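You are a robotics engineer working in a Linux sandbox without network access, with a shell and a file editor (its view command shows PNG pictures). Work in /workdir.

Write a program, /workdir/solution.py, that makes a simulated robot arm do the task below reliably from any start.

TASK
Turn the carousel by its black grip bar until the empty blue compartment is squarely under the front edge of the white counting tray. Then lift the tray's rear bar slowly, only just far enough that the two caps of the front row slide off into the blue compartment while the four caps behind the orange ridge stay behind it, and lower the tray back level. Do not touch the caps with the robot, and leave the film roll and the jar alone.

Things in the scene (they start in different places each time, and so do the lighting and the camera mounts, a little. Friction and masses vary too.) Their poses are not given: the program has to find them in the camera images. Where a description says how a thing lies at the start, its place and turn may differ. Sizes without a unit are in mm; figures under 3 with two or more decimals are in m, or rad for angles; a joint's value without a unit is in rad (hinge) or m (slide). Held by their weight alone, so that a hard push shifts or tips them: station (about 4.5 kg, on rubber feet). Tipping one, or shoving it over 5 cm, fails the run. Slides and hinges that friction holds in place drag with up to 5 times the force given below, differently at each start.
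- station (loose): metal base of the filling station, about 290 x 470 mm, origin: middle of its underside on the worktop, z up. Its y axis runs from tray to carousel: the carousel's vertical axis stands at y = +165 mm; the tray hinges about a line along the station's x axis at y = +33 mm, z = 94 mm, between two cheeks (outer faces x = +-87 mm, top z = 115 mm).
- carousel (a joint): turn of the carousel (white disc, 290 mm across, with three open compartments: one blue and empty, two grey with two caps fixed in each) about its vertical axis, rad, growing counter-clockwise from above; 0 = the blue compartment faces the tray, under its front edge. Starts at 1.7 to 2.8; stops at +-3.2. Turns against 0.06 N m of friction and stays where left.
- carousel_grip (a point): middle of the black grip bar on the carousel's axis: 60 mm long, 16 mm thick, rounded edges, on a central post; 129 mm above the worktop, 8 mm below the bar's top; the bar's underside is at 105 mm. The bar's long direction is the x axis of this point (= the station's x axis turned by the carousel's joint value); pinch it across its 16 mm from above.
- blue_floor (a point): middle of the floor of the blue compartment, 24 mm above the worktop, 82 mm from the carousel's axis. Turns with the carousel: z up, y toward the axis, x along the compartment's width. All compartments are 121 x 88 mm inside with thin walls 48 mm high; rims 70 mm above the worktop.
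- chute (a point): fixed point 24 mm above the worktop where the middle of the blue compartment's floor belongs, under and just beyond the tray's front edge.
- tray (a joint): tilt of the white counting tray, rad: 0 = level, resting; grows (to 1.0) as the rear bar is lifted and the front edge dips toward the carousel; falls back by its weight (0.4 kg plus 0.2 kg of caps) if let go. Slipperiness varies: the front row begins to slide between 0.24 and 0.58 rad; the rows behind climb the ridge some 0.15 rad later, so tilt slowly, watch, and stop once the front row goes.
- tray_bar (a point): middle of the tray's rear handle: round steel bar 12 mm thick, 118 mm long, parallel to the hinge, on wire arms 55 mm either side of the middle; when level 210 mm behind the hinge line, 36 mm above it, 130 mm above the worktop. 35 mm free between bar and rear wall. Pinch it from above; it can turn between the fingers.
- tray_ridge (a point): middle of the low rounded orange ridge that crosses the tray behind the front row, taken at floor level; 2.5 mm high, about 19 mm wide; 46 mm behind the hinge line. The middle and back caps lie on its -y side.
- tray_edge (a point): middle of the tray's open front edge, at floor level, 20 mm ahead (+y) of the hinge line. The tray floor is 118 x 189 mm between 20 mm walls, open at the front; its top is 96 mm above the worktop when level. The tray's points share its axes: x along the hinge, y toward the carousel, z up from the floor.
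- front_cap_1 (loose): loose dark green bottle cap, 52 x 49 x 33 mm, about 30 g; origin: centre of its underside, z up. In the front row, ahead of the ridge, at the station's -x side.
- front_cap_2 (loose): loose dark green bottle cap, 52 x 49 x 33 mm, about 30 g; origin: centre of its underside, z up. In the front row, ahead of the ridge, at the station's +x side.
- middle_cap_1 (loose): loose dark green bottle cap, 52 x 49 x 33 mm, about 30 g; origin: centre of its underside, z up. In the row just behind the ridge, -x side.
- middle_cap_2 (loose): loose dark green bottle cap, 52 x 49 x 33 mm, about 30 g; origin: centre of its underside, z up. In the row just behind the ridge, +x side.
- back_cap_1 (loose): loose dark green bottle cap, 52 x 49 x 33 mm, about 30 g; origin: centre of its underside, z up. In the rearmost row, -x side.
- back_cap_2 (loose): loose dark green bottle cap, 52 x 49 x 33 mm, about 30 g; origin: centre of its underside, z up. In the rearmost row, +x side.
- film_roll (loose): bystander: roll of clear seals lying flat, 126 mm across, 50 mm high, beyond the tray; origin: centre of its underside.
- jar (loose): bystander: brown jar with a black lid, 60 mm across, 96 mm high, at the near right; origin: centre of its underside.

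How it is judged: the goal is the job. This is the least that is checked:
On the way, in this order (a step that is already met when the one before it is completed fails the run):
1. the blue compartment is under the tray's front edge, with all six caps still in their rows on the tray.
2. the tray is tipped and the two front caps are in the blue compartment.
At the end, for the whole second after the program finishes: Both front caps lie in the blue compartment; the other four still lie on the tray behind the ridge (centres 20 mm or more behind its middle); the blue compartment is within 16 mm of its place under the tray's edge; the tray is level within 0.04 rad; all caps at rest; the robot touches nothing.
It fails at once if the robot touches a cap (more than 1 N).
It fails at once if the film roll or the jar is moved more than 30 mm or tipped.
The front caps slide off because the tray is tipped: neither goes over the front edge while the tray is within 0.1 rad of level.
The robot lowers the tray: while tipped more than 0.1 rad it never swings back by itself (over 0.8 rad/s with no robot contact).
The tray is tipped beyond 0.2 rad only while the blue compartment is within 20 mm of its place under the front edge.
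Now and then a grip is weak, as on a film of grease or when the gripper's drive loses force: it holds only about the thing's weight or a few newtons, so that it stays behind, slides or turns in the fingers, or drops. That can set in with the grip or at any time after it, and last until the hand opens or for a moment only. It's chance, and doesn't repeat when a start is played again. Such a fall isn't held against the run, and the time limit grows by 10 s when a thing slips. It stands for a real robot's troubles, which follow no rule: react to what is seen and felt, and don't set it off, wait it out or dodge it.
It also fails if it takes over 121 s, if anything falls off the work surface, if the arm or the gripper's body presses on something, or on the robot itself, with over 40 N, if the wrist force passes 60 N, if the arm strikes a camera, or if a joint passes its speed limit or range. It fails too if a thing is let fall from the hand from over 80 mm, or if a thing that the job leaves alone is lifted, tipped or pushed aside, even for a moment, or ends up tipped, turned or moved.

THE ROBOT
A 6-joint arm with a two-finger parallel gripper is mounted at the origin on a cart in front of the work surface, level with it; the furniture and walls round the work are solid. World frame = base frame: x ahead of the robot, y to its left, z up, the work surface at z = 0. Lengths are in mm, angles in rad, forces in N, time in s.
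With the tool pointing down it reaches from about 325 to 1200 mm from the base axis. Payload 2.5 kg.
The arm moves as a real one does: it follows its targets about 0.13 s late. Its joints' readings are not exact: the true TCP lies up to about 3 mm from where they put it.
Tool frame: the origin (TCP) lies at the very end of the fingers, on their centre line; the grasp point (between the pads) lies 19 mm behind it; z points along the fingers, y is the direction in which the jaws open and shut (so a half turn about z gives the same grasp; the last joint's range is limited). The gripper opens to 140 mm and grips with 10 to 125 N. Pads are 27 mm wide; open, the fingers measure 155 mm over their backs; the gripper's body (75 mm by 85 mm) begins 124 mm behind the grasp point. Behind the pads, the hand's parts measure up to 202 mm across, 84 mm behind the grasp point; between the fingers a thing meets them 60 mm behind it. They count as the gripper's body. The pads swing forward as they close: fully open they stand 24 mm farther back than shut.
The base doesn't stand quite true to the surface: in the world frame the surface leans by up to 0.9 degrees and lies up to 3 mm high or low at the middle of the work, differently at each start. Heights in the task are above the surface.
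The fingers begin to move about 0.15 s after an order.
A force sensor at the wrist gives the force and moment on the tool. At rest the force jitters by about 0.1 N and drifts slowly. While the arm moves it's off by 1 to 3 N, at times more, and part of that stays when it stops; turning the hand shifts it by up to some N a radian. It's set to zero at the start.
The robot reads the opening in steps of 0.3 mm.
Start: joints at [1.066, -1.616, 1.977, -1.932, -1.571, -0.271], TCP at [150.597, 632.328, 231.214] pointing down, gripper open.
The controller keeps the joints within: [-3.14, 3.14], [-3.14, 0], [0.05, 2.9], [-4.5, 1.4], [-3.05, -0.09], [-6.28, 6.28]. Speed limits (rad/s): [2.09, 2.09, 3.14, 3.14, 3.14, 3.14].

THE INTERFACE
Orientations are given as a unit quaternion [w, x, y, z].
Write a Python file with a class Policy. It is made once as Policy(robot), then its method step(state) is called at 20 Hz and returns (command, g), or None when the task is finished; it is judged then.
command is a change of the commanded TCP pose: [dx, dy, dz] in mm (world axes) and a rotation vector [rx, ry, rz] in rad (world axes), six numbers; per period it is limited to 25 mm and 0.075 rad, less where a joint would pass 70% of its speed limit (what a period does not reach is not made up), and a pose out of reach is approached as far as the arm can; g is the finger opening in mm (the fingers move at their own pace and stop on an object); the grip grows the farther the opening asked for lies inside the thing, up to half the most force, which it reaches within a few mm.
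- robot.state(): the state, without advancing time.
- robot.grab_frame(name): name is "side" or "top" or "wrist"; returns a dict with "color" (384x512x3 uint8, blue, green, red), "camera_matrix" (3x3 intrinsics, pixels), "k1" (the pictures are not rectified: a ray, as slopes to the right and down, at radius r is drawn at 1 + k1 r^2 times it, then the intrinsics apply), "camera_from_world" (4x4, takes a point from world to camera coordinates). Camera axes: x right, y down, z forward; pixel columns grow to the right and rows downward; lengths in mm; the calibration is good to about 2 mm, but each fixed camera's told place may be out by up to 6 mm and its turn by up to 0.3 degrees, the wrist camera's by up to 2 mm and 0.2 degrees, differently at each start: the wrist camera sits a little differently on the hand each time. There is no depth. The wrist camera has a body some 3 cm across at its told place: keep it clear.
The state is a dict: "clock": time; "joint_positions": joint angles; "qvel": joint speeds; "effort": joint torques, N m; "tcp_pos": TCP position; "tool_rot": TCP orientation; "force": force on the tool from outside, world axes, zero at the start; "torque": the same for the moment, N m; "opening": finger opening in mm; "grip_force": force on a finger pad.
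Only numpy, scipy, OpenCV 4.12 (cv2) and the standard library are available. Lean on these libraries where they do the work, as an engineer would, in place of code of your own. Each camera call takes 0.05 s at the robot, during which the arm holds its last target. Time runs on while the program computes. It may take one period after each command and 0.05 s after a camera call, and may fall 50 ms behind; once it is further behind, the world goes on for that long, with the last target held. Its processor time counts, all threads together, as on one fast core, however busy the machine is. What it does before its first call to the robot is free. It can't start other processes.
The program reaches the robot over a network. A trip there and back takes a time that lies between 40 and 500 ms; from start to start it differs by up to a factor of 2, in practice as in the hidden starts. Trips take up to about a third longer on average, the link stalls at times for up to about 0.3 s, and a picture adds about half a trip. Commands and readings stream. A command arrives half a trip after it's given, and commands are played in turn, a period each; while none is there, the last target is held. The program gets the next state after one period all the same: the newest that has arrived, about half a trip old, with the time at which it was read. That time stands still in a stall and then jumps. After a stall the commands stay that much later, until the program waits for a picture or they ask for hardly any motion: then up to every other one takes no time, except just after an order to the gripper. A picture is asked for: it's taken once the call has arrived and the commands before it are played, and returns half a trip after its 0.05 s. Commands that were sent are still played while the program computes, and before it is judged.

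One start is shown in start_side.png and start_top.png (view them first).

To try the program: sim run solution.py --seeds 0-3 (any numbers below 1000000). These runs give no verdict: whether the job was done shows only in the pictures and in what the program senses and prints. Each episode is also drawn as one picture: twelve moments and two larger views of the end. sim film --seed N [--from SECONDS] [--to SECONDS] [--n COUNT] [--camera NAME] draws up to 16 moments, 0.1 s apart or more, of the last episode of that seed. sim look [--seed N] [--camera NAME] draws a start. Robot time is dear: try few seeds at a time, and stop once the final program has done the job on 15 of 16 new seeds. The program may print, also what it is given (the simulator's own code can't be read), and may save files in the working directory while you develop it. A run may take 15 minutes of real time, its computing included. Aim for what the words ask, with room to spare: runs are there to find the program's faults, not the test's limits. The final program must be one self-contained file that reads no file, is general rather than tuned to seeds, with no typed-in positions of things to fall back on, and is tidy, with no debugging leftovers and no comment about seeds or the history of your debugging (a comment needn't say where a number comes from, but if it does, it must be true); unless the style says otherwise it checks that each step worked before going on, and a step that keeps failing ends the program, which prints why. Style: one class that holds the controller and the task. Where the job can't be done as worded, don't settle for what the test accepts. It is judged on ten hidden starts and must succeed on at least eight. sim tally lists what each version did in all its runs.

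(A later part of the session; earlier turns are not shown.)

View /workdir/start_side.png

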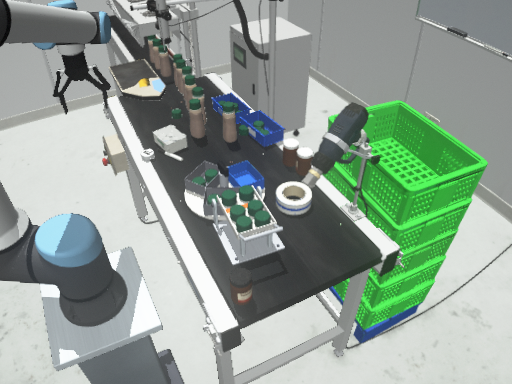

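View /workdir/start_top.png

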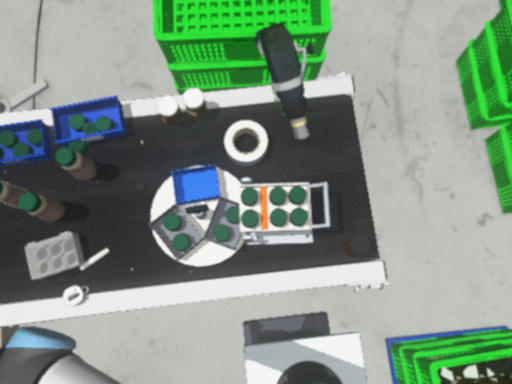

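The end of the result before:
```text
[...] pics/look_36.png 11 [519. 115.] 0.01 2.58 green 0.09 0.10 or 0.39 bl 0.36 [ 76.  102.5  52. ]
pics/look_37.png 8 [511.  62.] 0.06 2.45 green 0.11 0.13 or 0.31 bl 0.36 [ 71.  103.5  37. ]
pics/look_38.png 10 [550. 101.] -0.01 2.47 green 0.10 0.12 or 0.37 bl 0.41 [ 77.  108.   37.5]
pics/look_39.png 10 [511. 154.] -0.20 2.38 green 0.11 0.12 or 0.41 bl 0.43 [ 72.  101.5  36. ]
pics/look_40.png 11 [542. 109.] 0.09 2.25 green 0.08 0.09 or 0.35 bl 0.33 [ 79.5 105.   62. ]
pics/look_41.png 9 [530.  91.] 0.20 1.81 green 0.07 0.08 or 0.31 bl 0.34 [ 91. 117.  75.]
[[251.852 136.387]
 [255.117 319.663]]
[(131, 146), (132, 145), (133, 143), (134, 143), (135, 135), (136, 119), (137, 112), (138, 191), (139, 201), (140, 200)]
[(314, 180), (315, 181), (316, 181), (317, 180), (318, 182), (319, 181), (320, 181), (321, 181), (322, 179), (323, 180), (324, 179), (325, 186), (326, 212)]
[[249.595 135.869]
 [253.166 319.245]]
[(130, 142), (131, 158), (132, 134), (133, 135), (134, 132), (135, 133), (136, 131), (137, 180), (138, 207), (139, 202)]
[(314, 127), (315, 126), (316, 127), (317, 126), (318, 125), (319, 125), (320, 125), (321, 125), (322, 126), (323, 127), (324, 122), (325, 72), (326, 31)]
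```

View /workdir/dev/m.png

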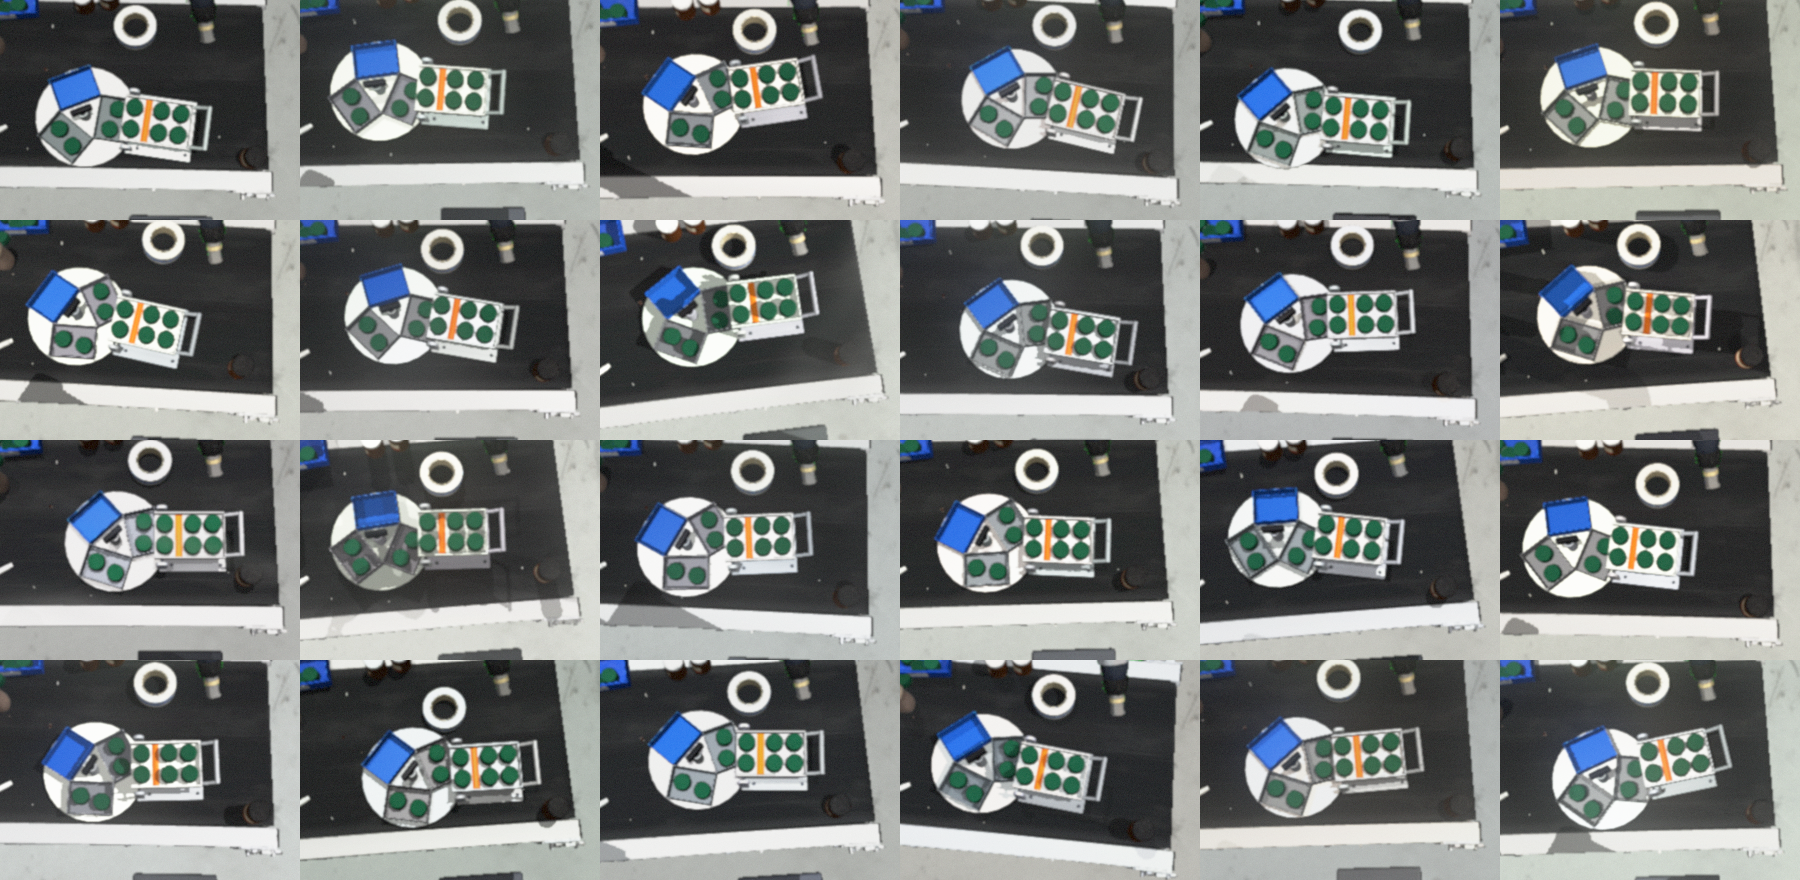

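```bash
cd /workdir; cat > solution.py <<'E'
"""Turn the blue compartment under the counting tray, then tip the front row of caps into it.

The top camera finds the station roughly; a model of its edges, fitted to wrist
pictures, gives its pose and the carousel's angle. The hand gives way to the wrist
force while it holds a bar, and the top camera watches the caps while the tray tips.
Lengths are in mm, angles in rad, forces in N.
"""
import cv2
import numpy as np
from scipy.ndimage import map_coordinates
from scipy.optimize import least_squares
from scipy.spatial.transform import Rotation

PERIOD = 0.05
TRIES = 4

# The station, in its own frame.
AXIS = np.array([0.0, 165.0, 0.0])
HINGE = np.array([0.0, 33.0, 94.0])
RIDGE = np.array([0.0, -13.0, 95.0])
TRAY_BAR = np.array([0.0, -177.0, 130.0])
TRAY_BAR_THICKNESS = 12.0
GRIP_BAR_THICKNESS = 16.0
TRAY_FLOOR_Z = 96.0
TRAY_EDGE_Y = 53.0
TRAY_HALF_WIDTH = 59.0
RIDGE_HALF_WIDTH = 9.5
LANES_X = (-29.0, 29.0)
DISC_RADIUS = 145.0
DISC_Z = 19.0
BLUE_RIM = np.array([0.0, -82.0, 70.0])  # from the carousel's axis, turning with it
BLUE_HALF_SIZE = np.array([61.6, 45.5])

# The fitted estimate, and how far each part of it is expected to change in a fit.
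ORIGIN, LEAN, YAW, TURN = slice(0, 3), slice(3, 5), 5, 6
CAMERA_SHIFT, CAMERA_TWIST = slice(7, 10), slice(10, 13)
SPREAD = np.array([20, 20, 4, 0.01, 0.01, 0.1, 0.3, 1.2, 1.2, 1.2, 0.005, 0.005, 0.005])

# Places of the TCP for wrist pictures, in the station's frame.
OVERVIEW = (-30, 70, 250)
OVER_CAROUSEL = (0, 165, 190)
OVER_TRAY_BAR = (0, -120, 200)

# The hand.
OPEN = 140.0
SQUEEZE = 3.0           # the opening asked for lies this far inside a bar
SLIP = 2.5              # a change of the opening that counts as a slip
SOFTNESS = 0.025        # mm/N, taken for the station and the fingers
FORCE_DEADBAND = 5.0
MOST_GIVE = 8.0

# The carousel.
GRIP_TIP_Z = 111.0
TURN_RATE = 0.55
TURN_TOLERANCE = 0.035

# The tray.
HAND_LEAN = 0.35        # backward, so that the arm does not hide the tray from the top camera
TIP_DEPTH = 16.0        # of the fingertips past the middle of the bar
TILT_RATE = 0.15
SAFE_TILT = 0.19
TILT_STEP = 0.015
MOST_TILT = 0.70


class Policy:
    def __init__(self, robot):
        self.robot = robot
        self.state = None
        self.position = self.rotation = None  # commanded TCP pose
        self.opening = OPEN                   # commanded opening
        self.estimate = np.zeros(len(SPREAD))
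        self.top_shift = np.zeros(2)          # the top camera's error, in pixels
        self.tare = np.zeros(3)
        self.held_opening = 0.0
        self.give = np.zeros(3)
        self.tilt = 0.0
        self.commands = self.task()

    def step(self, state):
        self.state = state
        try:
            return next(self.commands, None)
        except RuntimeError as reason:
            print(f"Stopped: {reason}.")
            return None

    # ------------------------------------------------------------------ task

    def task(self):
        self.position, self.rotation = self.measured_pose()
        top, ridge_pixel = self.find_station()
        yield from self.move(self.position + [0, 0, 80], self.rotation)
        yield from self.survey([(OVERVIEW, 0), (OVER_CAROUSEL, 0),
                                (OVER_CAROUSEL, self.estimate[TURN])])
        self.top_shift = ridge_pixel - self.project(top, self.to_world(RIDGE))

        for _ in range(TRIES):
            yield from self.turn_carousel()
            frame = yield from self.survey([(OVERVIEW, 0), (OVER_TRAY_BAR, 0)])
            if abs(self.estimate[TURN]) < TURN_TOLERANCE:
                break
            print(f"The carousel is still {self.estimate[TURN]:.2f} rad off.")
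        else:
            raise RuntimeError("the blue compartment could not be turned under the tray")

        for _ in range(TRIES):
            if abs(self.estimate[TURN]) > 3 * TURN_TOLERANCE:
                raise RuntimeError("the blue compartment has left its place")
            yield from self.pour(self.front_cover(frame) > 0.5)
            frame = yield from self.look(OVERVIEW, 0)
            if self.front_cover(frame).max() < 0.15:
                break
            print("A cap is still ahead of the ridge.")
            frame = yield from self.survey([(OVERVIEW, 0), (OVER_TRAY_BAR, 0)])
        else:
            raise RuntimeError("the front caps could not be tipped off the tray")
        self.check_result(frame)

    def turn_carousel(self):
        """Pinch the grip bar and turn it to zero; let go early if it slips."""
        start = self.estimate[TURN]
        centre = self.to_world(AXIS + [0, 0, GRIP_TIP_Z])
        clear = self.to_world(OVER_CAROUSEL)
        self.opening = 64.0
        yield from self.move(clear, self.hand_down(start))
        yield from self.move(centre, self.rotation, speed=100)
        if (yield from self.grip(GRIP_BAR_THICKNESS)):
            for share in [*self.ramp(abs(start) / TURN_RATE), *np.ones(12)]:
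                if not self.grip_is_firm():
                    print("The grip bar slipped.")
                    break
                self.comply(self.state["tcp_pos"] - centre, self.load())
                yield from self.send(centre + self.give, self.hand_down(start * (1 - share)))
        yield from self.release(64.0)
        yield from self.move(clear, self.rotation)

    def pour(self, caps_present):
        """Pinch the tray's bar, tip the front row off, lower the tray and withdraw."""
        self.tilt = 0.0
        self.give = np.zeros(3)
        hand = self.hand_down(0) * Rotation.from_euler("x", HAND_LEAN)
        back_off = hand.apply([0, 0, -65])
        self.opening = 34.0
        yield from self.move(self.on_tray_bar(hand) + back_off, hand)
        yield from self.move(self.on_tray_bar(hand), hand, speed=80)
        if (yield from self.grip(TRAY_BAR_THICKNESS)):
            yield from self.tip_until_front_row_goes(caps_present)
            if not (yield from self.swing_tray(0.0, self.bar_in_fingers)):
                print("The tray's bar has dropped out of the fingers.")
            yield from self.wait_until(lambda: False, 0.5)
        yield from self.release(34.0)
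        yield from self.move(self.position + back_off, hand)

    def tip_until_front_row_goes(self, caps_present):
        """Raise the tray in small steps, looking after each, and pause while a cap slides."""
        if np.any(self.watch_front_row()[caps_present] < 0.5):
            print("The top camera does not see the front row.")
            return
        goal, pauses = SAFE_TILT, 0
        while (yield from self.swing_tray(goal, self.grip_is_firm)):
            cover = self.watch_front_row()
            if cover.max() < 0.15:
                print(f"The front row was gone at a tilt of {self.tilt:.2f} rad.")
                return
            if self.tilt >= MOST_TILT:
                print("The front row did not slide.")
                return
            sliding = np.any(caps_present & (cover < 0.7))
            pauses = pauses + 1 if sliding and pauses < 2 else 0
            if not pauses:
                goal += TILT_STEP
        print("The tray's bar slipped.")

    def check_result(self, frame):
        """Check in a picture from above that the caps and the carousel are where they belong."""
        blue_y = AXIS[1] + BLUE_RIM[1] + BLUE_HALF_SIZE[1]
        in_blue = self.green_share(frame, (-58, 58), (TRAY_EDGE_Y + 3, blue_y - 3), BLUE_RIM[2])
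        over_ridge = self.lane_cover(frame, (RIDGE[1] + 5, RIDGE[1] + 20))
        behind = self.lane_cover(frame, (RIDGE[1] - 110, RIDGE[1] - 25))
        if in_blue < 0.1:
            raise RuntimeError("the front caps left the tray but are not seen in the compartment")
        if over_ridge.max() > 0.3 or behind.min() < 0.7:
            raise RuntimeError("the rear rows did not stay behind the ridge")
        if not self.fit([frame]) or abs(self.estimate[TURN]) > 3 * TURN_TOLERANCE:
            raise RuntimeError("the tray or the carousel is not seen in its place")
        print(f"Done; the carousel stands at {self.estimate[TURN]:.3f} rad.")

    # ---------------------------------------------------------------- motion

    def measured_pose(self):
        return (np.array(self.state["tcp_pos"]),
                Rotation.from_quat(self.state["tool_rot"], scalar_first=True))

    def send(self, position, rotation):
        command = np.r_[position - self.position, (rotation * self.rotation.inv()).as_rotvec()]
        self.position, self.rotation = position, rotation
        yield command, self.opening

    def wait_until(self, condition, seconds):
        """Hold still until the condition is met; False if the time runs out first."""
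        for _ in range(round(seconds / PERIOD)):
            if condition():
                return True
            yield np.zeros(6), self.opening
        return False

    @staticmethod
    def ramp(seconds):
        """Shares from 0 to 1, one a period, starting and ending gently; top rate 1 / seconds."""
        count = max(3, int(np.ceil(1.5 * seconds / PERIOD)))
        time = np.arange(1, count + 1) / count
        return time * time * (3 - 2 * time)

    def move(self, position, rotation, speed=280):
        """Move the free hand along a straight line, and wait until it and the fingers arrive."""
        start, start_rotation = self.position, self.rotation
        turn = (rotation * start_rotation.inv()).as_rotvec()
        seconds = max(np.linalg.norm(position - start) / speed, np.linalg.norm(turn) / 1.1)
        for share in self.ramp(seconds):
            yield from self.send(start + share * (position - start),
                                 Rotation.from_rotvec(share * turn) * start_rotation)

        def arrived():
            at, facing = self.measured_pose()
            return (np.linalg.norm(at - position) < 1.0
                    and (facing * rotation.inv()).magnitude() < 0.005
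                    and abs(self.state["opening"] - self.opening) < 3.0)

        if not (yield from self.wait_until(arrived, 4.0)):
            raise RuntimeError("the hand did not reach its target")

    def grip(self, thickness):
        """Close on a bar; True if the fingers stop on something of its thickness."""
        yield from self.wait_until(lambda: False, 0.2)
        self.tare = np.array(self.state["force"])
        self.give = np.zeros(3)
        self.opening = thickness - SQUEEZE
        yield from self.wait_until(lambda: self.state["opening"] < thickness + 1, 3.0)
        yield from self.wait_until(lambda: False, 0.3)
        self.held_opening = self.state["opening"]
        if abs(self.held_opening - thickness) < SQUEEZE and self.bar_in_fingers():
            return True
        print("The fingers did not close on the bar.")
        return False

    def release(self, opening):
        self.opening = opening
        if not (yield from self.wait_until(lambda: self.state["opening"] > opening - 3, 4.0)):
            raise RuntimeError("the fingers did not open")

    def bar_in_fingers(self):
        return self.state["grip_force"] > 0.5 or self.state["opening"] > self.opening + 1

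    def grip_is_firm(self):
        return self.bar_in_fingers() and abs(self.state["opening"] - self.held_opening) < SLIP

    def load(self):
        return self.state["force"] - self.tare

    def comply(self, offset, force):
        """Shift the path toward the place where the held bar would exert no force.

        That place follows from an offset and a force read at the same moment, so
        the link's delay does not make the hand overshoot it.
        """
        if np.linalg.norm(force) > FORCE_DEADBAND:
            self.give += 0.4 * (offset + SOFTNESS * force - self.give)
            self.give = np.clip(self.give, -MOST_GIVE, MOST_GIVE)

    def hand_down(self, turn):
        """The hand square to the station, its jaws across the grip bar at this carousel angle."""
        return self.station_rotation(self.estimate) * Rotation.from_euler("xz", [np.pi, turn])

    def on_tray_bar(self, hand):
        """The TCP's place on the tray's bar; give is along the hinge and away from it."""
        arm = TRAY_BAR - HINGE
        arm = arm * (1 + self.give[1] / np.linalg.norm(arm)) + [self.give[0], 0, 0]
        bar = HINGE + Rotation.from_euler("x", -self.tilt).apply(arm)
        return self.to_world(bar) + hand.apply([0, 0, TIP_DEPTH])

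    def swing_tray(self, goal, still_held):
        """Carry the bar round the hinge to a tilt; False if the hold is lost on the way."""
        start, hand = self.tilt, self.rotation
        to_station = self.station_rotation(self.estimate).inv()
        for share in self.ramp(abs(goal - start) / TILT_RATE):
            if not still_held():
                return False
            bar = self.state["tcp_pos"] - hand.apply([0, 0, TIP_DEPTH])
            arm = to_station.apply(bar - self.estimate[ORIGIN]) - HINGE
            force = to_station.apply(self.load())
            radius = np.linalg.norm(arm[1:])
            self.comply(np.array([arm[0], radius - np.linalg.norm(TRAY_BAR - HINGE), 0]),
                        np.array([force[0], force[1:] @ arm[1:] / radius, 0]))
            self.tilt = start + share * (goal - start)
            yield from self.send(self.on_tray_bar(hand), hand)
        return True

    # -------------------------------------------------------------- geometry

    @staticmethod
    def station_rotation(estimate):
        return Rotation.from_rotvec([*estimate[LEAN], 0]) * Rotation.from_euler("z", estimate[YAW])

    def to_world(self, points, estimate=None):
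        estimate = self.estimate if estimate is None else estimate
        return self.station_rotation(estimate).apply(points) + estimate[ORIGIN]

    @staticmethod
    def grid(x_range, y_range, z, spacing):
        x, y = np.meshgrid(np.arange(*x_range, spacing), np.arange(*y_range, spacing))
        return np.c_[x.ravel(), y.ravel(), np.full(x.size, z)]

    @staticmethod
    def project(frame, points, shift=(0, 0, 0), twist=(0, 0, 0)):
        """Pixels of world points; shift and twist correct the camera's told pose."""
        pose, matrix = frame["camera_from_world"], frame["camera_matrix"]
        seen = Rotation.from_rotvec(twist).apply(points @ pose[:3, :3].T + pose[:3, 3]) + shift
        slopes = seen[..., :2] / seen[..., 2:]
        slopes = slopes * (1 + frame["k1"] * np.sum(slopes ** 2, axis=-1, keepdims=True))
        return slopes * np.diag(matrix)[:2] + matrix[:2, 2]

    @staticmethod
    def back_project(frame, pixels, z):
        slopes = cv2.undistortPoints(pixels.astype(float).reshape(-1, 1, 2),
                                     frame["camera_matrix"], np.array([frame["k1"], 0, 0, 0]))
        pose = np.linalg.inv(frame["camera_from_world"])
        rays = np.c_[slopes.reshape(-1, 2), np.ones(len(slopes))] @ pose[:3, :3].T
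        return pose[:3, 3] + rays * (z - pose[2, 3]) / rays[:, 2:]

    def pixels_of(self, frame, points, estimate, turning=False):
        """Pixels of station points; the turning ones are given as at carousel angle zero."""
        turned = AXIS + Rotation.from_euler("z", estimate[TURN]).apply(points - AXIS)
        world = self.to_world(np.where(np.reshape(turning, (-1, 1)), turned, points), estimate)
        if frame["name"] == "top":
            return self.project(frame, world) + self.top_shift
        return self.project(frame, world, estimate[CAMERA_SHIFT], estimate[CAMERA_TWIST])

    # ---------------------------------------------------------------- vision

    def picture(self, name):
        """A camera frame with added colour maps from 0 to 1 that depend little on shadows."""
        frame = dict(self.robot.grab_frame(name), name=name)
        self.state = self.robot.state()
        blue, green, red = cv2.split(frame["color"].astype(np.float32))
        total = blue + green + red + 30
        frame["orange"] = np.clip(2.5 * (red - blue) / total, 0, 1)
        frame["blue"] = np.clip(2.5 * (blue - red) / total, 0, 1)
        frame["light"] = np.clip((np.minimum(red, blue) - 30) / 90, 0, 1)
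        frame["green"] = ((green - red > 0.06 * total) & (green > blue)).astype(np.float32)
        return frame

    @staticmethod
    def sample(image, pixels, outside=0.0):
        return map_coordinates(image, [pixels[..., 1], pixels[..., 0]], order=1, cval=outside)

    def look(self, place, turn):
        self.opening = OPEN
        yield from self.move(self.to_world(place), self.hand_down(turn))
        return self.picture("wrist")

    def find_station(self):
        """Set a rough estimate from the orange ridge and the blue compartment, seen from the top."""
        for _ in range(TRIES):
            frame = self.picture("top")
            count, labels, stats, centres = cv2.connectedComponentsWithStats(
                (frame["orange"] > 0.5).astype(np.uint8))
            candidates = []
            for label in range(1, count):
                if stats[label, cv2.CC_STAT_AREA] < 100:
                    continue
                points = self.back_project(frame, np.argwhere(labels == label)[:, ::-1], RIDGE[2])
                variances, directions = np.linalg.eigh(np.cov(points[:, :2].T))
                width, length = np.sqrt(12 * variances)
                if abs(length - 2 * TRAY_HALF_WIDTH) > 25 or abs(width - 2 * RIDGE_HALF_WIDTH) > 10:
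                    continue
                for ahead in (directions[:, 0], -directions[:, 0]):
                    estimate = np.zeros(len(SPREAD))
                    estimate[YAW] = np.arctan2(-ahead[0], ahead[1])
                    estimate[ORIGIN] = points.mean(axis=0) - self.to_world(RIDGE, estimate)
                    estimate[TURN], score = self.find_blue(frame, estimate)
                    candidates.append((score, estimate, centres[label]))
            score, estimate, centre = max(candidates, key=lambda c: c[0], default=(0, None, None))
            if score > 0.4:
                self.estimate = estimate
                return frame, centre
        raise RuntimeError("the station was not found in the top picture")

    def find_blue(self, frame, estimate):
        """The carousel angle that best covers the blue seen round the axis, and their overlap."""
        points = self.grid((-140, 140), (-140, 140), BLUE_RIM[2], 4)
        points = points[(np.hypot(points[:, 0], points[:, 1]) < 140)
                        & ~self.near_tray(points + AXIS)]
        blue = self.sample(frame["blue"], self.pixels_of(frame, points + AXIS, estimate)) > 0.5
        angles = np.arange(-np.pi, np.pi, 0.02)
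        overlaps = []
        for angle in angles:
            local = Rotation.from_euler("z", -angle).apply(points) - BLUE_RIM
            inside = np.all(np.abs(local[:, :2]) < BLUE_HALF_SIZE, axis=1)
            overlaps.append(np.sum(inside & blue) / np.sum(inside | blue))
        return angles[np.argmax(overlaps)], max(overlaps)

    @staticmethod
    def near_tray(points):
        """Which of the carousel's points the tray, its caps or its cheeks may hide."""
        return (points[:, 1] < TRAY_EDGE_Y + 10) & (np.abs(points[:, 0]) < 95)

    def survey(self, views):
        """Refine the estimate from wrist pictures; the first, returned, shows the whole carousel."""
        for _ in range(TRIES):
            frames = []
            for place, turn in views:
                frames.append((yield from self.look(place, turn)))
            self.estimate[TURN], _ = self.find_blue(frames[0], self.estimate)
            if self.fit(frames):
                return frames[0]
            print("The station's model does not fit the pictures.")
        raise RuntimeError("the station could not be measured with the wrist camera")

    def model_edges(self, frame, estimate):
        """The outlines that the camera should see: colour map, turning, points, outward normals."""
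        camera = np.linalg.inv(frame["camera_from_world"])[:3, 3]
        camera = self.station_rotation(estimate).inv().apply(camera - estimate[ORIGIN])
        x, y = np.eye(3)[:2]

        def line(middle, half, count=16):
            return np.linspace(middle - half, middle + half, count)

        across_bar = np.cross(x, camera - TRAY_BAR)
        across_bar /= np.linalg.norm(across_bar)
        for side in (1, -1):
            yield "orange", False, line(RIDGE + side * RIDGE_HALF_WIDTH * y, 48 * x), side * y
            if side * camera[0] < TRAY_HALF_WIDTH:
                end = RIDGE + [side * TRAY_HALF_WIDTH, 0, 2]
                yield "orange", False, line(end, 5 * y, 4), side * x
            flank = TRAY_BAR + side * TRAY_BAR_THICKNESS / 2 * across_bar
            yield "light", False, line(flank, 45 * x), side * across_bar

        angles = np.radians(np.arange(-40, 221, 4))
        outward = np.c_[np.cos(angles), np.sin(angles), np.zeros(len(angles))]
        yield "light", False, AXIS + [0, 0, DISC_Z] + DISC_RADIUS * outward, outward

        turn = Rotation.from_euler("z", estimate[TURN])
        for normal, along, (depth, half) in ((x, y, BLUE_HALF_SIZE), (y, x, BLUE_HALF_SIZE[::-1])):
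            for side in (1, -1):
                middle = BLUE_RIM + side * depth * normal
                rim = line(middle, (half - 5) * along)
                rim = rim[~self.near_tray(AXIS + turn.apply(rim))]
                wall_is_hidden = side * normal @ (turn.inv().apply(camera - AXIS) - middle) < 0
                if wall_is_hidden and len(rim) > 1:
                    yield "blue", True, AXIS + rim, side * normal

    def match_edges(self, frame, estimate, reach):
        """Search across each outline for its colour's step: points, turning, pixels, normals."""
        offsets = np.arange(-reach - 2, reach + 2.1, 0.5)
        matches = []
        for colour, turning, points, outward in self.model_edges(frame, estimate):
            pixels = self.pixels_of(frame, points, estimate, turning)
            normals = np.gradient(pixels, axis=0)[:, ::-1] * [1, -1]
            beyond = self.pixels_of(frame, points + outward, estimate, turning) - pixels
            normals *= np.sign(np.sum(normals * beyond, axis=1, keepdims=True))
            normals /= np.linalg.norm(normals, axis=1, keepdims=True)
            profiles = self.sample(frame[colour],
                                   pixels[:, None] + offsets[:, None] * normals[:, None], np.nan)
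            drops = profiles[:, :-4] - profiles[:, 4:]
            for point, pixel, normal, drop in zip(points, pixels, normals, drops):
                peak = np.argmax(drop)
                if drop[peak] > 0.3 and 2 <= peak < len(drop) - 2:
                    weights = np.maximum(drop[peak - 2:peak + 3] - drop[peak] / 2, 0)
                    offset = np.average(offsets[peak:peak + 5], weights=weights)
                    matches.append((point, turning, pixel + offset * normal, normal))
        return [np.array(column) for column in zip(*matches)]

    def fit(self, frames):
        """Fit the estimate to the edges in wrist frames; keep it, and say so, if they agree."""
        estimate = self.estimate
        for reach in (12, 5, 3):
            matches = [self.match_edges(frame, estimate, reach) for frame in frames]
            if not all(matches):
                return False

            def edge_errors(trial):
                return np.concatenate([
                    np.sum((self.pixels_of(frame, points, trial, turning) - pixels) * normals, axis=1)
                    for frame, (points, turning, pixels, normals) in zip(frames, matches)])

            estimate = least_squares(
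                lambda trial: np.r_[edge_errors(trial), (trial - self.estimate) / SPREAD],
                estimate, loss="cauchy", f_scale=reach / 4, x_scale=SPREAD, max_nfev=15).x
        agree = np.abs(edge_errors(estimate)) < 1.5
        on_blue = np.concatenate([match[1] for match in matches])
        if agree.mean() < 0.75 or agree.sum() < 40 * len(frames) or agree[on_blue].sum() < 12:
            return False
        self.estimate = estimate
        return True

    def green_share(self, frame, x_range, y_range, z, tilt=0.0):
        """How much of a level patch, tipped about the hinge by the tilt, looks green."""
        points = self.grid(x_range, y_range, z, 2)
        points = HINGE + Rotation.from_euler("x", -tilt).apply(points - HINGE)
        return self.sample(frame["green"], self.pixels_of(frame, points, self.estimate)).mean()

    def lane_cover(self, frame, y_range, tilt=0.0):
        """How much of a stretch of the tray's floor is covered by caps, in each of the two lanes."""
        return np.array([self.green_share(frame, (x - 12, x + 13), y_range, TRAY_FLOOR_Z, tilt)
                         for x in LANES_X])

    def front_cover(self, frame, tilt=0.0):
        """The cover of the stretch before the front edge, which only the front caps reach."""
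        return self.lane_cover(frame, (TRAY_EDGE_Y - 33, TRAY_EDGE_Y - 11), tilt)

    def watch_front_row(self):
        return self.front_cover(self.picture("top"), self.tilt)
E
cat > dev/logtail.py <<'E'

import pickle, time
_P = Policy
class Policy(_P):
    def __init__(s, r):
        super().__init__(r); s.log=[]; s.frames=[]; s.notes=[]
    def picture(s, name):
        f=super().picture(name)
        s.frames.append(dict({k:f[k] for k in ('color','camera_matrix','k1','camera_from_world','name')},t=s.state['clock'],tilt=s.tilt,est=s.estimate.copy()))
        return f
    def fit(s, fr):
        ok=super().fit(fr); print('fit',ok,'%.1f'%s.state['clock'],np.array2string(s.estimate,precision=3,suppress_small=True,max_line_width=200)); return ok
    def watch_front_row(s):
        c=super().watch_front_row(); s.notes.append('%.3f:%.1f/%.1f'%(s.tilt,*c)); return c
    def step(s, st):
        r=super().step(st)
        s.log.append(dict(st,cmd=s.position.copy(),g=s.opening,give=s.give.copy(),tilt=s.tilt,tare=s.tare))
        if r is None:
            print(' '.join(s.notes[:2]+s.notes[-6:]))
            for g in (13,9):
                L=[l for l in s.log if l['g']==g]
                if L: print('g',g,'peakF %.1f'%max(np.linalg.norm(l['force']) for l in L),'give',np.abs([l['give'] for l in L]).max(0).round(1),'gf %.0f'%np.median([l['grip_force'] for l in L]),'op',np.round(np.percentile([l['opening'] for l in L if l['grip_force']>0] or [0],[0,50,100]),1))
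            n='/workdir/data/r_%d.pkl'%int(s.frames[1]['est'][0]*100); print(n)
            pickle.dump(dict(log=s.log,frames=s.frames,shift=s.top_shift),open(n,'wb'))
        return r
E
cat solution.py dev/logtail.py > dev/logged.py; sim run dev/logged.py --seeds 0-2
```

```text
seed 0: ran (54.93 s, 0.27 s of it while the program computed)
  peaks (forces smoothed over 0.04 s; joint_speed as a share of its limit): {'wrist_N': 13.18, 'joint_speed': 0.47}
  printed:
    fit True 11.8 [502.299  18.132   4.921   0.007  -0.002  -0.186   2.6     0.417   0.024  -0.12   -0.002   0.     -0.002]
    fit True 29.2 [501.113  19.515   4.361   0.011  -0.005  -0.198   0.006   0.414   0.018  -0.071  -0.001   0.005  -0.014]
    The front row was gone at a tilt of 0.37 rad.
    fit True 53.4 [501.182  20.011   5.027   0.01   -0.003  -0.199   0.005   0.411   0.032  -0.127  -0.001   0.005  -0.013]
    Done; the carousel stands at 0.005 rad.
    0.000:1.0/1.0 0.190:1.0/1.0 0.310:1.0/1.0 0.325:1.0/1.0 0.340:1.0/1.0 0.355:1.0/1.0 0.370:0.4/0.4 0.370:0.0/0.0
    g 13 peakF 10.1 give [1.9 0.9 0.3] gf 37 op [14.4 14.4 14.4]
    g 9 peakF 12.7 give [0.1 1.5 0. ] gf 29 op [10.  10.  13.8]
    /workdir/data/r_50471.pkl
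seed 1: ran (48.9 s, 0.27 s of it while the program computed)
  peaks (forces smoothed over 0.04 s; joint_speed as a share of its limit): {'wrist_N': 12.34, 'joint_speed': 0.41}
  printed:
    fit True 10.3 [503.915 140.709   3.086  -0.001   0.007   0.185   2.048  -1.194  -0.736  -0.271  -0.003   0.001  -0.002]
    fit True 25.4 [502.333 142.698   2.912   0.003   0.007   0.175   0.005  -1.202  -0.736  -0.255  -0.002   0.008  -0.012]
    The front row was gone at a tilt of 0.36 rad.
    fit True 47.4 [502.324 143.684   3.442   0.001   0.009   0.174   0.003  -1.206  -0.725  -0.3    -0.003   0.008  -0.012]
    Done; the carousel stands at 0.003 rad.
    0.000:1.0/1.0 0.190:1.0/1.0 0.280:1.0/1.0 0.295:1.0/1.0 0.310:1.0/1.0 0.325:1.0/1.0 0.340:1.0/1.0 0.355:0.0/0.0
    g 13 peakF 8.9 give [1.9 0.4 0.3] gf 38 op [14.4 14.4 14.4]
    g 9 peakF 25.7 give [0.3 1.7 0. ] gf 29 op [10.  10.  10.8]
    /workdir/data/r_49999.pkl
seed 2: ran (50.17 s, 0.3 s of it while the program computed)
  peaks (forces smoothed over 0.04 s; joint_speed as a share of its limit): {'wrist_N': 25.83, 'joint_speed': 0.56}
  printed:
    fit True 10.1 [480.726 111.46    1.307   0.009  -0.007  -0.153   2.366   0.394   0.263  -0.043  -0.002   0.002   0.004]
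    fit True 25.2 [479.472 113.327   0.571   0.015  -0.008  -0.169   0.005   0.389   0.253   0.019  -0.001   0.008  -0.011]
    The front row was gone at a tilt of 0.43 rad.
    fit True 48.7 [479.64  113.902   1.256   0.013  -0.006  -0.17    0.002   0.385   0.266  -0.038  -0.001   0.008  -0.011]
    Done; the carousel stands at 0.002 rad.
    0.000:1.0/1.0 0.190:1.0/1.0 0.355:1.0/1.0 0.370:1.0/1.0 0.385:1.0/1.0 0.400:1.0/1.0 0.415:1.0/1.0 0.430:0.0/0.0
    g 13 peakF 10.1 give [1.7 0.6 0.3] gf 38 op [14.4 14.4 14.4]
    g 9 peakF 25.5 give [0.2 2.1 0. ] gf 29 op [10.  10.  10.3]
    /workdir/data/r_48325.pkl
seed 0 drawn, picture: /workdir/pics/film_10_0.png
seed 1 drawn, picture: /workdir/pics/film_10_1.png
seed 2 drawn, picture: /workdir/pics/film_10_2.png
3 run
```

```bash
cd /workdir; cat > dev/showlog.py <<'E'
import sys,pickle,numpy as np
np.set_printoptions(precision=1,suppress=True,linewidth=170)
from scipy.spatial.transform import Rotation as Rot
d=pickle.load(open(sys.argv[1],'rb'))
for i,s in enumerate(d['log']):
    if not float(sys.argv[2])<=s['clock']<=float(sys.argv[3]) or i%int(sys.argv[4]): continue
    R=Rot.from_quat(s['tool_rot'],scalar_first=True)
    print('%6.2f g%3d op%5.1f gf%5.1f tilt %.3f'%(s['clock'],s['g'],s['opening'],s['grip_force'],s['tilt']),'Ftool',R.inv().apply(s['force']),'Mz%.2f'%s['torque'][2],'give',s['give'],'err',s['tcp_pos']-s['cmd'])
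E
python3 dev/showlog.py data/r_48325.pkl 27.8 30.2 1;python3 dev/showlog.py data/r_48325.pkl 30.2 47 5
```

View /workdir/pics/film_10_2.png

```text
 27.82 g 34 op 33.9 gf  0.0 tilt 0.000 Ftool [-0.4  0.3  0. ] Mz-0.01 give [0. 0. 0.] err [-0.1 -0.   0.2]
 27.86 g 34 op 33.9 gf  0.0 tilt 0.000 Ftool [-0.2  0.2  0.1] Mz-0.00 give [0. 0. 0.] err [-0.   0.   0.1]
 27.92 g 34 op 33.9 gf  0.0 tilt 0.000 Ftool [-0.4  0.3 -0.1] Mz-0.01 give [0. 0. 0.] err [-0.  0.  0.]
 27.98 g  9 op 33.9 gf  0.0 tilt 0.000 Ftool [-0.2  0.2 -0.2] Mz-0.01 give [0. 0. 0.] err [0. 0. 0.]
 28.02 g  9 op 33.9 gf  0.0 tilt 0.000 Ftool [-0.2  0.2 -0.2] Mz-0.01 give [0. 0. 0.] err [0. 0. 0.]
 28.07 g  9 op 33.9 gf  0.0 tilt 0.000 Ftool [-0.2  0.2 -0.1] Mz-0.00 give [0. 0. 0.] err [0. 0. 0.]
 28.12 g  9 op 33.9 gf  0.0 tilt 0.000 Ftool [-0.4  0.2 -0. ] Mz-0.00 give [0. 0. 0.] err [0. 0. 0.]
 28.18 g  9 op 33.9 gf  0.0 tilt 0.000 Ftool [-0.1  0.3 -0.1] Mz-0.01 give [0. 0. 0.] err [0. 0. 0.]
 28.23 g  9 op 33.9 gf  0.0 tilt 0.000 Ftool [-0.   0.2 -0.2] Mz-0.01 give [0. 0. 0.] err [ 0. -0.  0.]
 28.27 g  9 op 33.9 gf  0.0 tilt 0.000 Ftool [-0.3  0.3 -0.1] Mz-0.00 give [0. 0. 0.] err [ 0. -0.  0.]
 28.32 g  9 op 33.9 gf  0.0 tilt 0.000 Ftool [-0.3  0.3 -0.2] Mz-0.00 give [0. 0. 0.] err [0. 0. 0.]
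 28.36 g  9 op 30.1 gf  0.0 tilt 0.000 Ftool [-0.4  0.2  0. ] Mz-0.01 give [0. 0. 0.] err [0. 0. 0.]
 28.36 g  9 op 30.1 gf  0.0 tilt 0.000 Ftool [-0.4  0.2  0. ] Mz-0.01 give [0. 0. 0.] err [0. 0. 0.]
 28.48 g  9 op 10.3 gf 29.6 tilt 0.000 Ftool [-3.   9.5 -3.3] Mz0.59 give [0. 0. 0.] err [ 0.  -0.8  0.1]
 28.52 g  9 op 10.0 gf 30.1 tilt 0.000 Ftool [-2.9 10.3 -3.7] Mz0.54 give [0. 0. 0.] err [-0.  -0.8  0.1]
 28.57 g  9 op 10.0 gf 30.1 tilt 0.000 Ftool [-2.9 10.2 -3.8] Mz0.55 give [0. 0. 0.] err [ 0.  -0.8  0.1]
 28.62 g  9 op 10.0 gf 30.1 tilt 0.000 Ftool [-2.8 10.1 -3.4] Mz0.54 give [0. 0. 0.] err [-0.  -0.8  0.1]
 28.68 g  9 op 10.0 gf 30.1 tilt 0.000 Ftool [-2.8 10.2 -3.8] Mz0.54 give [0. 0. 0.] err [-0.  -0.8  0.1]
 28.73 g  9 op 10.0 gf 30.1 tilt 0.000 Ftool [-2.8 10.1 -3.7] Mz0.54 give [0. 0. 0.] err [-0.  -0.8  0.1]
 28.77 g  9 op 10.0 gf 30.1 tilt 0.000 Ftool [-2.9 10.2 -3.6] Mz0.54 give [0.  0.4 0. ] err [ 0.  -0.4 -0. ]
 29.18 g  9 op 10.0 gf 30.1 tilt 0.001 Ftool [-2.9 10.1 -3.7] Mz0.54 give [0.  0.7 0. ] err [ 0.  -0.2 -0.3]
 29.23 g  9 op 10.0 gf 30.1 tilt 0.003 Ftool [-2.8 10.4 -3.7] Mz0.53 give [0.  0.8 0. ] err [ 0.1 -0.1 -0.7]
 29.27 g  9 op 10.0 gf 30.1 tilt 0.006 Ftool [-2.8 10.3 -3.7] Mz0.54 give [0.1 0.9 0. ] err [ 0.1 -0.1 -1.2]
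 29.32 g  9 op 10.0 gf 30.1 tilt 0.009 Ftool [-2.8 10.2 -3.4] Mz0.55 give [0.1 1.  0. ] err [ 0.  -0.1 -1.9]
 29.38 g  9 op 10.0 gf 30.0 tilt 0.012 Ftool [-2.6  9.7 -3.3] Mz0.52 give [0.1 1.  0. ] err [ 0.  -0.3 -2.6]
 29.43 g  9 op 10.0 gf 30.0 tilt 0.016 Ftool [-1.8  8.6 -1.9] Mz0.44 give [0.1 1.1 0. ] err [-0.  -0.4 -3.4]
 29.48 g  9 op 10.0 gf 29.9 tilt 0.021 Ftool [-1.2  6.6 -0.9] Mz0.36 give [0.1 1.1 0. ] err [-0.  -0.6 -4.2]
 29.52 g  9 op 10.0 gf 29.8 tilt 0.026 Ftool [-1.   5.2 -0. ] Mz0.32 give [0.1 1.1 0. ] err [-0.2 -0.7 -5.1]
 29.57 g  9 op 10.0 gf 29.8 tilt 0.031 Ftool [-0.6  4.5  0.7] Mz0.27 give [0.1 1.1 0. ] err [-0.2 -0.9 -5.9]
 29.62 g  9 op 10.0 gf 29.8 tilt 0.037 Ftool [-0.2  4.1  1. ] Mz0.24 give [0.1 1.1 0. ] err [-0.2 -1.1 -6.6]
 29.68 g  9 op 10.0 gf 29.7 tilt 0.043 Ftool [-0.4  3.2  1.3] Mz0.21 give [0.1 1.1 0. ] err [-0.2 -1.3 -7.3]
 29.73 g  9 op 10.0 gf 29.7 tilt 0.049 Ftool [-0.1  2.1  1.7] Mz0.17 give [0.1 1.1 0. ] err [-0.2 -1.4 -7.9]
 29.77 g  9 op 10.0 gf 29.7 tilt 0.056 Ftool [0.  2.1 2.4] Mz0.15 give [0.1 1.1 0. ] err [-0.3 -1.6 -8.6]
 29.81 g  9 op 10.0 gf 29.7 tilt 0.063 Ftool [0.3 2.2 2.6] Mz0.13 give [0.1 1.1 0. ] err [-0.3 -1.7 -9.3]
 29.87 g  9 op 10.0 gf 29.6 tilt 0.070 Ftool [0.3 2.5 2.9] Mz0.12 give [0.1 1.1 0. ] err [-0.3 -1.9 -9.6]
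 29.91 g  9 op 10.0 gf 29.6 tilt 0.077 Ftool [0.4 2.3 3.3] Mz0.11 give [0.1 1.1 0. ] err [ -0.4  -2.1 -10.2]
 29.97 g  9 op 10.0 gf 29.6 tilt 0.084 Ftool [0.4 2.5 2.8] Mz0.10 give [0.1 1.1 0. ] err [ -0.4  -2.2 -10.4]
 30.02 g  9 op 10.0 gf 29.6 tilt 0.091 Ftool [0.6 2.5 3.1] Mz0.09 give [0.1 1.1 0. ] err [ -0.4  -2.3 -10.6]
 30.07 g  9 op 10.0 gf 29.6 tilt 0.099 Ftool [1.5 2.3 3.8] Mz0.08 give [0.1 1.1 0. ] err [ -0.4  -2.4 -10.9]
 30.12 g  9 op 10.0 gf 29.6 tilt 0.106 Ftool [1.2 2.4 3.6] Mz0.06 give [0.1 1.1 0. ] err [ -0.4  -2.5 -10.8]
 30.18 g  9 op 10.0 gf 29.6 tilt 0.113 Ftool [0.6 1.8 3.4] Mz0.10 give [0.1 1.1 0. ] err [ -0.4  -2.6 -10.9]
 30.32 g  9 op 10.0 gf 29.5 tilt 0.134 Ftool [1.3 2.5 3.2] Mz0.10 give [0.1 1.1 0. ] err [ -0.5  -2.9 -10.7]
 30.57 g  9 op 10.0 gf 29.5 tilt 0.164 Ftool [1.1 3.3 3.1] Mz0.12 give [0.1 1.1 0. ] err [-0.5 -2.9 -9.4]
 30.63 g  9 op 10.0 gf 29.5 tilt 0.184 Ftool [0.  3.2 2.6] Mz0.14 give [0.1 1.1 0. ] err [ -0.6  -3.8 -11.8]
 31.08 g  9 op 10.0 gf 29.4 tilt 0.192 Ftool [1.  3.8 2.4] Mz0.10 give [0.1 1.1 0. ] err [-0.4 -2.3 -6.5]
 32.21 g  9 op 10.0 gf 29.4 tilt 0.213 Ftool [0.5 4.2 1.7] Mz0.15 give [0.1 1.1 0. ] err [-0.1 -0.8 -1.7]
 32.81 g  9 op 10.0 gf 29.4 tilt 0.233 Ftool [0.4 4.4 1.5] Mz0.15 give [0.1 1.1 0. ] err [-0.1 -1.3 -2.6]
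 33.40 g  9 op 10.0 gf 29.3 tilt 0.250 Ftool [0.2 4.8 0.9] Mz0.16 give [0.1 1.1 0. ] err [-0.2 -1.5 -3. ]
 33.98 g  9 op 10.0 gf 29.3 tilt 0.267 Ftool [0.4 5.  0.7] Mz0.18 give [0.1 1.1 0. ] err [-0.2 -1.8 -3.4]
 34.97 g  9 op 10.0 gf 29.3 tilt 0.288 Ftool [-0.2  5.5  0.1] Mz0.22 give [0.1 1.1 0. ] err [-0.1 -1.1 -1.5]
 35.57 g  9 op 10.0 gf 29.3 tilt 0.308 Ftool [-0.4  5.9 -0.1] Mz0.24 give [0.1 1.1 0. ] err [-0.2 -1.6 -2.4]
 36.16 g  9 op 10.0 gf 29.3 tilt 0.325 Ftool [-0.8  6.1 -1. ] Mz0.29 give [0.1 1.1 0. ] err [-0.2 -1.9 -2.8]
 36.75 g  9 op 10.0 gf 29.3 tilt 0.342 Ftool [-0.7  6.6 -1.7] Mz0.31 give [0.2 1.6 0. ] err [-0.2 -1.7 -3.4]
 37.59 g  9 op 10.0 gf 29.0 tilt 0.363 Ftool [-0.1  3.5  1.3] Mz0.24 give [0.2 1.6 0. ] err [-0.2 -1.2 -1.9]
 38.33 g  9 op 10.0 gf 29.0 tilt 0.383 Ftool [-0.1  4.1  0.9] Mz0.21 give [0.2 1.6 0. ] err [-0.3 -1.6 -2.5]
 38.92 g  9 op 10.0 gf 29.0 tilt 0.400 Ftool [-0.2  4.3  0.6] Mz0.23 give [0.2 1.6 0. ] err [-0.3 -1.9 -2.8]
 39.51 g  9 op 10.0 gf 29.0 tilt 0.417 Ftool [-0.3  5.   0.1] Mz0.27 give [0.2 1.6 0. ] err [-0.3 -2.3 -3.2]
 40.45 g  9 op 10.0 gf 29.0 tilt 0.429 Ftool [-0.9  5.2 -0.9] Mz0.34 give [0.2 1.6 0. ] err [-0.  -0.4  0.1]
 40.69 g  9 op 10.0 gf 29.1 tilt 0.422 Ftool [-1.   5.1 -1.2] Mz0.34 give [0.2 1.6 0. ] err [0.1 0.5 1.4]
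 40.93 g  9 op 10.0 gf 29.1 tilt 0.408 Ftool [-1.4  4.9 -1.7] Mz0.40 give [0.2 1.6 0. ] err [0.3 1.7 3.4]
 41.18 g  9 op 10.0 gf 29.2 tilt 0.387 Ftool [-1.8  4.9 -2.2] Mz0.40 give [0.2 1.6 0. ] err [0.5 2.8 5.3]
 41.43 g  9 op 10.0 gf 29.2 tilt 0.361 Ftool [-1.9  4.9 -2.9] Mz0.45 give [0.2 2.1 0. ] err [0.7 4.  6.8]
 41.69 g  9 op 10.0 gf 29.0 tilt 0.331 Ftool [-0.9  2.5 -0.4] Mz0.31 give [0.2 2.1 0. ] err [0.7 4.4 8.1]
 41.94 g  9 op 10.0 gf 29.0 tilt 0.298 Ftool [-0.7  1.   0.1] Mz0.25 give [0.2 2.1 0. ] err [0.7 4.7 9.3]
 42.19 g  9 op 10.0 gf 29.0 tilt 0.263 Ftool [-0.9  0.4 -0.2] Mz0.28 give [0.2 2.1 0. ] err [ 0.8  4.8 10.2]
 42.44 g  9 op 10.0 gf 29.0 tilt 0.226 Ftool [-1.2  0.7 -0.7] Mz0.30 give [0.2 2.1 0. ] err [ 0.7  4.6 10.8]
 42.68 g  9 op 10.0 gf 29.1 tilt 0.189 Ftool [-1.2  1.5 -0.8] Mz0.32 give [0.2 2.1 0. ] err [ 0.7  4.4 11.4]
 42.94 g  9 op 10.0 gf 29.1 tilt 0.153 Ftool [-0.4  1.  -0.3] Mz0.30 give [0.2 2.1 0. ] err [ 0.6  3.9 11.2]
 43.19 g  9 op 10.0 gf 29.1 tilt 0.118 Ftool [-1.   0.9 -1.2] Mz0.32 give [0.2 2.1 0. ] err [ 0.5  3.3 10.9]
 43.44 g  9 op 10.0 gf 29.1 tilt 0.086 Ftool [-1.4  0.1  0. ] Mz0.34 give [0.2 2.1 0. ] err [ 0.4  2.8 10.2]
 43.69 g  9 op 10.0 gf 29.1 tilt 0.058 Ftool [-2.1  0.6 -0.6] Mz0.36 give [0.2 2.1 0. ] err [0.3 2.2 9.3]
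 43.80 g  9 op 10.0 gf 29.2 tilt 0.034 Ftool [-1.1  0.3 -0.2] Mz0.34 give [0.2 2.1 0. ] err [ 0.3  2.5 11.4]
 44.19 g  9 op 10.0 gf 29.1 tilt 0.016 Ftool [-1.5  0.5 -0.4] Mz0.35 give [0.2 2.1 0. ] err [0.2 1.6 8.5]
 44.43 g  9 op 10.0 gf 29.1 tilt 0.004 Ftool [-1.6  0.8 -0.2] Mz0.33 give [0.2 2.1 0. ] err [0.1 1.2 6.7]
 44.69 g  9 op 10.0 gf 29.1 tilt 0.000 Ftool [-1.6  1.3 -0.2] Mz0.35 give [0.2 2.1 0. ] err [0.  0.6 3.5]
 44.92 g  9 op 10.0 gf 29.5 tilt 0.000 Ftool [-3.2 -1.  -4.1] Mz0.56 give [0.2 2.1 0. ] err [0.  0.2 1.1]
 45.17 g  9 op 10.0 gf 31.0 tilt 0.000 Ftool [-11.8  -9.6 -20.4] Mz1.67 give [0.2 2.1 0. ] err [ 0.2 -0.   0.7]
 45.43 g 34 op 10.0 gf 31.0 tilt 0.000 Ftool [-12.1 -10.  -20.8] Mz1.71 give [0.2 2.1 0. ] err [ 0.2 -0.   0.6]
 45.69 g 34 op 32.8 gf  0.0 tilt 0.000 Ftool [-0.4  0.3 -0.2] Mz-0.00 give [0.2 2.1 0. ] err [ 0.3  1.3 -3.3]
 45.94 g 34 op 33.9 gf  0.0 tilt 0.000 Ftool [-0.3  0.1 -0.1] Mz-0.01 give [0.2 2.1 0. ] err [  4.   21.6 -57.3]
 46.19 g 34 op 33.9 gf  0.0 tilt 0.000 Ftool [-0.5 -0.5  0.3] Mz-0.01 give [0.2 2.1 0. ] err [  2.5  14.9 -39.2]
 46.44 g 34 op 33.9 gf  0.0 tilt 0.000 Ftool [-0.7  0.9 -1.4] Mz-0.01 give [0.2 2.1 0. ] err [ 0.6  0.3 -1.6]
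 46.70 g140 op 33.9 gf  0.0 tilt 0.000 Ftool [-0.1  0.3  0.4] Mz-0.01 give [0.2 2.1 0. ] err [ -1.  -19.7  -5.8]
 46.93 g140 op 54.2 gf  0.0 tilt 0.000 Ftool [0.9 2.4 0.2] Mz-0.01 give [0.2 2.1 0. ] err [ -3.3 -62.4 -18.3]
```

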